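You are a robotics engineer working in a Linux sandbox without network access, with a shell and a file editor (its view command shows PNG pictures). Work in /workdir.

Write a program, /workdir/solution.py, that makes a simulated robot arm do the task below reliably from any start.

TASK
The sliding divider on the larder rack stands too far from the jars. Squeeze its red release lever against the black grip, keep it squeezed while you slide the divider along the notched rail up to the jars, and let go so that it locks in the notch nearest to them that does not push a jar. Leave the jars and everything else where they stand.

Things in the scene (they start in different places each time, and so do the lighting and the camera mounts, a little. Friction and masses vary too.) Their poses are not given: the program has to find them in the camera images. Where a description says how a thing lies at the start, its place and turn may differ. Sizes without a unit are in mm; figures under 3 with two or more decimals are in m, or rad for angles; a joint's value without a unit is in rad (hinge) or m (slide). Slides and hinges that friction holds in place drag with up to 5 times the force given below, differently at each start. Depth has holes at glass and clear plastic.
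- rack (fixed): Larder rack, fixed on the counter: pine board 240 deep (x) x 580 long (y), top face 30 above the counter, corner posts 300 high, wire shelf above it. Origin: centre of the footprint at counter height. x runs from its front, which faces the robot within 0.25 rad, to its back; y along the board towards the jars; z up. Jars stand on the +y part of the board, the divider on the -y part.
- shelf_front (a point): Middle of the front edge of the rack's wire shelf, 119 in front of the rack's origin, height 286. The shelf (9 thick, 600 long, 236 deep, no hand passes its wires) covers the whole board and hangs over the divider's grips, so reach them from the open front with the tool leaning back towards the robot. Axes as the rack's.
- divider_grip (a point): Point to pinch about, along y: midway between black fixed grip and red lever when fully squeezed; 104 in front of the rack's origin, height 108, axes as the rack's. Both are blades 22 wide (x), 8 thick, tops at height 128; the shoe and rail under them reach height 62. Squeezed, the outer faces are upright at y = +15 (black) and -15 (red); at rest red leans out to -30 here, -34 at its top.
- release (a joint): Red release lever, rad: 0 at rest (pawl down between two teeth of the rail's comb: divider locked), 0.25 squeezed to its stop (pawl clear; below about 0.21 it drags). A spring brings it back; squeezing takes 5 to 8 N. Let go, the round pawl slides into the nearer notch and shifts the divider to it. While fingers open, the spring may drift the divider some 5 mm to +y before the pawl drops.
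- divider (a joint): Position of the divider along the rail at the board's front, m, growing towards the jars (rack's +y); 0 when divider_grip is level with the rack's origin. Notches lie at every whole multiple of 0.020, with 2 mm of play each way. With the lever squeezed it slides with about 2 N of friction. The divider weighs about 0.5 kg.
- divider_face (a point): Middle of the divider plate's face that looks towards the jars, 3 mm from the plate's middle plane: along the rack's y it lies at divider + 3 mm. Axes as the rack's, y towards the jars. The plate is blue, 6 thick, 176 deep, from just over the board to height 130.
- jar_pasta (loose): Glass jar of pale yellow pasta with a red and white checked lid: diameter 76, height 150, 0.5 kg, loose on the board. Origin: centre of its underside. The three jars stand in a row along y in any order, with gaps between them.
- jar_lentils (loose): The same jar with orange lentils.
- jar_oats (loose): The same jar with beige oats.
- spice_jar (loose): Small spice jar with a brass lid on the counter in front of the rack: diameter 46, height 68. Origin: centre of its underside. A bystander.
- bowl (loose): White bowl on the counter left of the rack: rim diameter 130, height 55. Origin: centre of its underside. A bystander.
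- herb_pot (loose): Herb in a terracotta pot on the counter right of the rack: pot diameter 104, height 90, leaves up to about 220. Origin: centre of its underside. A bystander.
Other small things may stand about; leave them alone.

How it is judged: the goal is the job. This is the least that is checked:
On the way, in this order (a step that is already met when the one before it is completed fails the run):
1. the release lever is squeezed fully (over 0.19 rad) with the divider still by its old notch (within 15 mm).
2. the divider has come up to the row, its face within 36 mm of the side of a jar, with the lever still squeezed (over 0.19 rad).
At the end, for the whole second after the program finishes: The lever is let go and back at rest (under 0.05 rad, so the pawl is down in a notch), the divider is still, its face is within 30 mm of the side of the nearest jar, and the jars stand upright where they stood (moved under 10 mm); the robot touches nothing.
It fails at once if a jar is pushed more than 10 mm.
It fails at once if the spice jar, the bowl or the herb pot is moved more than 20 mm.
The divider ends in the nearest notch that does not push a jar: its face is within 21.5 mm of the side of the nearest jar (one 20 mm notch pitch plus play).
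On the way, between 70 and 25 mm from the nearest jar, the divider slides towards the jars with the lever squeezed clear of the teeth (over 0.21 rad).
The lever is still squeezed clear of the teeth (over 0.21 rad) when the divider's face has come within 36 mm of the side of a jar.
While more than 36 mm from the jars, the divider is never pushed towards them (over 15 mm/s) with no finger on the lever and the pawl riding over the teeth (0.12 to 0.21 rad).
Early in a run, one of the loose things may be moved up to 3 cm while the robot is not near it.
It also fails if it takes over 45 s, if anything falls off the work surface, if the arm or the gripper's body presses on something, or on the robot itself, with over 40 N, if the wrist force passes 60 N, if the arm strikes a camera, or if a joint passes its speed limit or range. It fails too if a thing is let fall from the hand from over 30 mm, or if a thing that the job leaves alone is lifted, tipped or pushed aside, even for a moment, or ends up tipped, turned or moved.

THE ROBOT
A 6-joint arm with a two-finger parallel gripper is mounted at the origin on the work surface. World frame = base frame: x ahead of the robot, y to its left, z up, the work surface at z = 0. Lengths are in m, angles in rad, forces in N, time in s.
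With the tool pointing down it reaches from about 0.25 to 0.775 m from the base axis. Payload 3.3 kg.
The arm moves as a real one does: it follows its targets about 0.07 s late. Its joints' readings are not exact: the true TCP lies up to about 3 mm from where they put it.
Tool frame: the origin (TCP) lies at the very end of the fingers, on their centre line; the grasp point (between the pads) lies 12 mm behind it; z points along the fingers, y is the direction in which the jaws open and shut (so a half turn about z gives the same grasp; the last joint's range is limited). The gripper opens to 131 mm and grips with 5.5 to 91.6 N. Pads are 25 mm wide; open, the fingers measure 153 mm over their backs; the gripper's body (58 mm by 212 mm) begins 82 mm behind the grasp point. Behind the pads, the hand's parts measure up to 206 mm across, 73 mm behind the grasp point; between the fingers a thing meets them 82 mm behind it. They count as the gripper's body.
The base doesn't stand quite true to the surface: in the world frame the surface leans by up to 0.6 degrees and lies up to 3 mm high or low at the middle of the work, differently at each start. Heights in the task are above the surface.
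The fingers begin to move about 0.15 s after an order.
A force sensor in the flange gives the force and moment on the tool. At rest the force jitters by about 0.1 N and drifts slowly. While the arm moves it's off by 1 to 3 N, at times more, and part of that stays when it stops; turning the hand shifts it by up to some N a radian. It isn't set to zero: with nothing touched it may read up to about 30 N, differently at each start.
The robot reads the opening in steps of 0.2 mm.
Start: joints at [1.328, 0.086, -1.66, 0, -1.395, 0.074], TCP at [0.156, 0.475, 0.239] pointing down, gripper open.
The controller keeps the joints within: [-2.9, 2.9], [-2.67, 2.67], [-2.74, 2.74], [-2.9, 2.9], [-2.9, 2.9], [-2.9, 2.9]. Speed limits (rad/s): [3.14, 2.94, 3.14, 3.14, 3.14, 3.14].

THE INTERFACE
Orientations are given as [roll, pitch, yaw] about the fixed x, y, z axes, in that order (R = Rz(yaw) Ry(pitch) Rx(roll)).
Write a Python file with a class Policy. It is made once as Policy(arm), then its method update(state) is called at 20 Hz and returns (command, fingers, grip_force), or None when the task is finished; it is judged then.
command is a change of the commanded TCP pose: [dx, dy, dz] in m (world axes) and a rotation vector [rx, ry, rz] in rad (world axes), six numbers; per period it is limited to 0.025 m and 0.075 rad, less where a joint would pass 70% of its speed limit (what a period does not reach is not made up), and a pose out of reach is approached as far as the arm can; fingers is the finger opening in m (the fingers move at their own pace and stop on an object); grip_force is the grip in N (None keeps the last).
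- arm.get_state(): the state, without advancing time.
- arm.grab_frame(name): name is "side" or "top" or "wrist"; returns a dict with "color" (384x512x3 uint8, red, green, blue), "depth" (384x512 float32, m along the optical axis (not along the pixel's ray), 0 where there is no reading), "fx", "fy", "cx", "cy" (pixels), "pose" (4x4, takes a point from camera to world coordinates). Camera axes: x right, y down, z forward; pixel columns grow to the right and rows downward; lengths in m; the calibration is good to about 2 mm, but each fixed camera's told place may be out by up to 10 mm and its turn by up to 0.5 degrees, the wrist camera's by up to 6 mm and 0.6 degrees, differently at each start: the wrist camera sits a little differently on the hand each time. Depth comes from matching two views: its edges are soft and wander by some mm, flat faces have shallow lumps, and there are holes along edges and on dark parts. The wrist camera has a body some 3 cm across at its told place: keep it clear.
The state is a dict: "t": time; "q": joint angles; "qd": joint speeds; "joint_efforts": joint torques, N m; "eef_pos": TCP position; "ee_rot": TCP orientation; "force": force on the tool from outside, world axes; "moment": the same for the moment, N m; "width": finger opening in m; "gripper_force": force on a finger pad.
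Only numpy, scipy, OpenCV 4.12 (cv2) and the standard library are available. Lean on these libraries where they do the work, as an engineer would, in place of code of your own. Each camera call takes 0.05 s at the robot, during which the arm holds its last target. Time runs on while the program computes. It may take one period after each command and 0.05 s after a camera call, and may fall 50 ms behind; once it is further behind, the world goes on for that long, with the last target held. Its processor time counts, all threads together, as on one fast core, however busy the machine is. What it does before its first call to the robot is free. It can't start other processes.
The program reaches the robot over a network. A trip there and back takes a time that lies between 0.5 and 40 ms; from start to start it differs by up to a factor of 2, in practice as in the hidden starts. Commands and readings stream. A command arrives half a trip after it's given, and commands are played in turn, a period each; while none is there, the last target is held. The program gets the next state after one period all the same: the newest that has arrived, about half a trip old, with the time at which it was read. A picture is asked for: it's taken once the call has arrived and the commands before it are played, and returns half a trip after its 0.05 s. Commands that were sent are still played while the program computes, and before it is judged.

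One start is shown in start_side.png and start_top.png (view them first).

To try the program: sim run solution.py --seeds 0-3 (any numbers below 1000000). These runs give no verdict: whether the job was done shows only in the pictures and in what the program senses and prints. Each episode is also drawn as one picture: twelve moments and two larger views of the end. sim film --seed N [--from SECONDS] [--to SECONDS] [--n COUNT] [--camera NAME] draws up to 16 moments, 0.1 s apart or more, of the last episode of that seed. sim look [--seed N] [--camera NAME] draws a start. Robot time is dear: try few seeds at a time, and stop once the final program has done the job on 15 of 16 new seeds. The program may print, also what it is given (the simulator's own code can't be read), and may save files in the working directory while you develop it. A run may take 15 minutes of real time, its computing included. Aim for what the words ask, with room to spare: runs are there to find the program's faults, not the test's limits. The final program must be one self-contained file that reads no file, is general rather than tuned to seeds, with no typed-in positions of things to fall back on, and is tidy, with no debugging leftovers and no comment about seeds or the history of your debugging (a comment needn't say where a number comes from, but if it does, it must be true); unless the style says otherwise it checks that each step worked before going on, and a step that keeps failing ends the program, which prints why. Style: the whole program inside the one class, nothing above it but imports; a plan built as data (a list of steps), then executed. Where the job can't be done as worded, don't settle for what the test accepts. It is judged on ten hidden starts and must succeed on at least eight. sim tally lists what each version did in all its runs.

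View /workdir/start_side.png

View /workdir/start_top.png

```bash
cd /workdir; ls -la; sim --help; sim run --help; sim look --help; sim film --help; python3 -V; nproc
```

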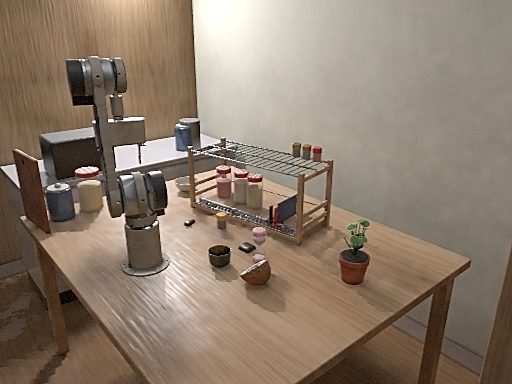

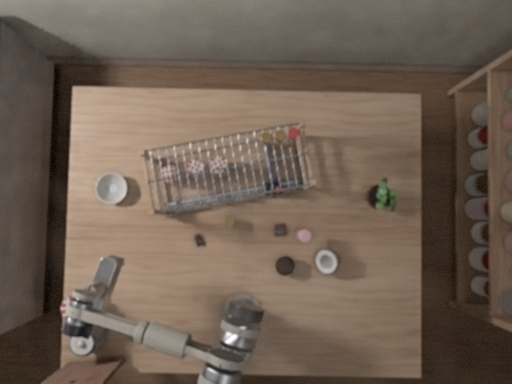

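```text
total 544
drwxr-xr-x  3 agent agent   4096 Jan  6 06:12 .
drwxr-xr-x 23 root  root    4096 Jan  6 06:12 ..
drwxr-xr-x  2 agent agent   4096 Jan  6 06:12 pics
-rw-r--r--  1 agent agent 296879 Jan  1  1970 start_side.png
-rw-r--r--  1 agent agent 245224 Jan  1  1970 start_top.png
usage: sim [-h] {run,look,film,tally} ...

positional arguments:
  {run,look,film,tally}

options:
  -h, --help            show this help message and exit
usage: sim run [-h] [--seeds SEEDS] [--film] program

positional arguments:
  program

options:
  -h, --help     show this help message and exit
  --seeds SEEDS
  --film
usage: sim look [-h] [--seed SEED] [--camera CAMERA]

options:
  -h, --help       show this help message and exit
  --seed SEED
  --camera CAMERA
usage: sim film [-h] [--seed SEED] [--from START] [--to STOP] [--n N]
                [--camera CAMERA]

options:
  -h, --help       show this help message and exit
  --seed SEED
  --from START
  --to STOP
  --n N
  --camera CAMERA
Python 3.13.15
4
```

```bash
cd /workdir; sim look --seed 1; sim look --seed 2 --camera top; sim look --seed 2 --camera wrist; ls pics; sim tally; python3 -c "import matplotlib; print('mpl')"; python3 -c "import PIL; print('pil')"
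```

```text
picture: /workdir/pics/look_1.png
picture: /workdir/pics/look_2.png
picture: /workdir/pics/look_3.png
look_1.png
look_2.png
look_3.png
no runs yet
pil
Traceback (most recent call last):
  File "<string>", line 1, in <module>
    import matplotlib; print('mpl')
    ^^^^^^^^^^^^^^^^^
ModuleNotFoundError: No module named 'matplotlib'
```

View /workdir/pics/look_1.png

View /workdir/pics/look_2.png

View /workdir/pics/look_3.png

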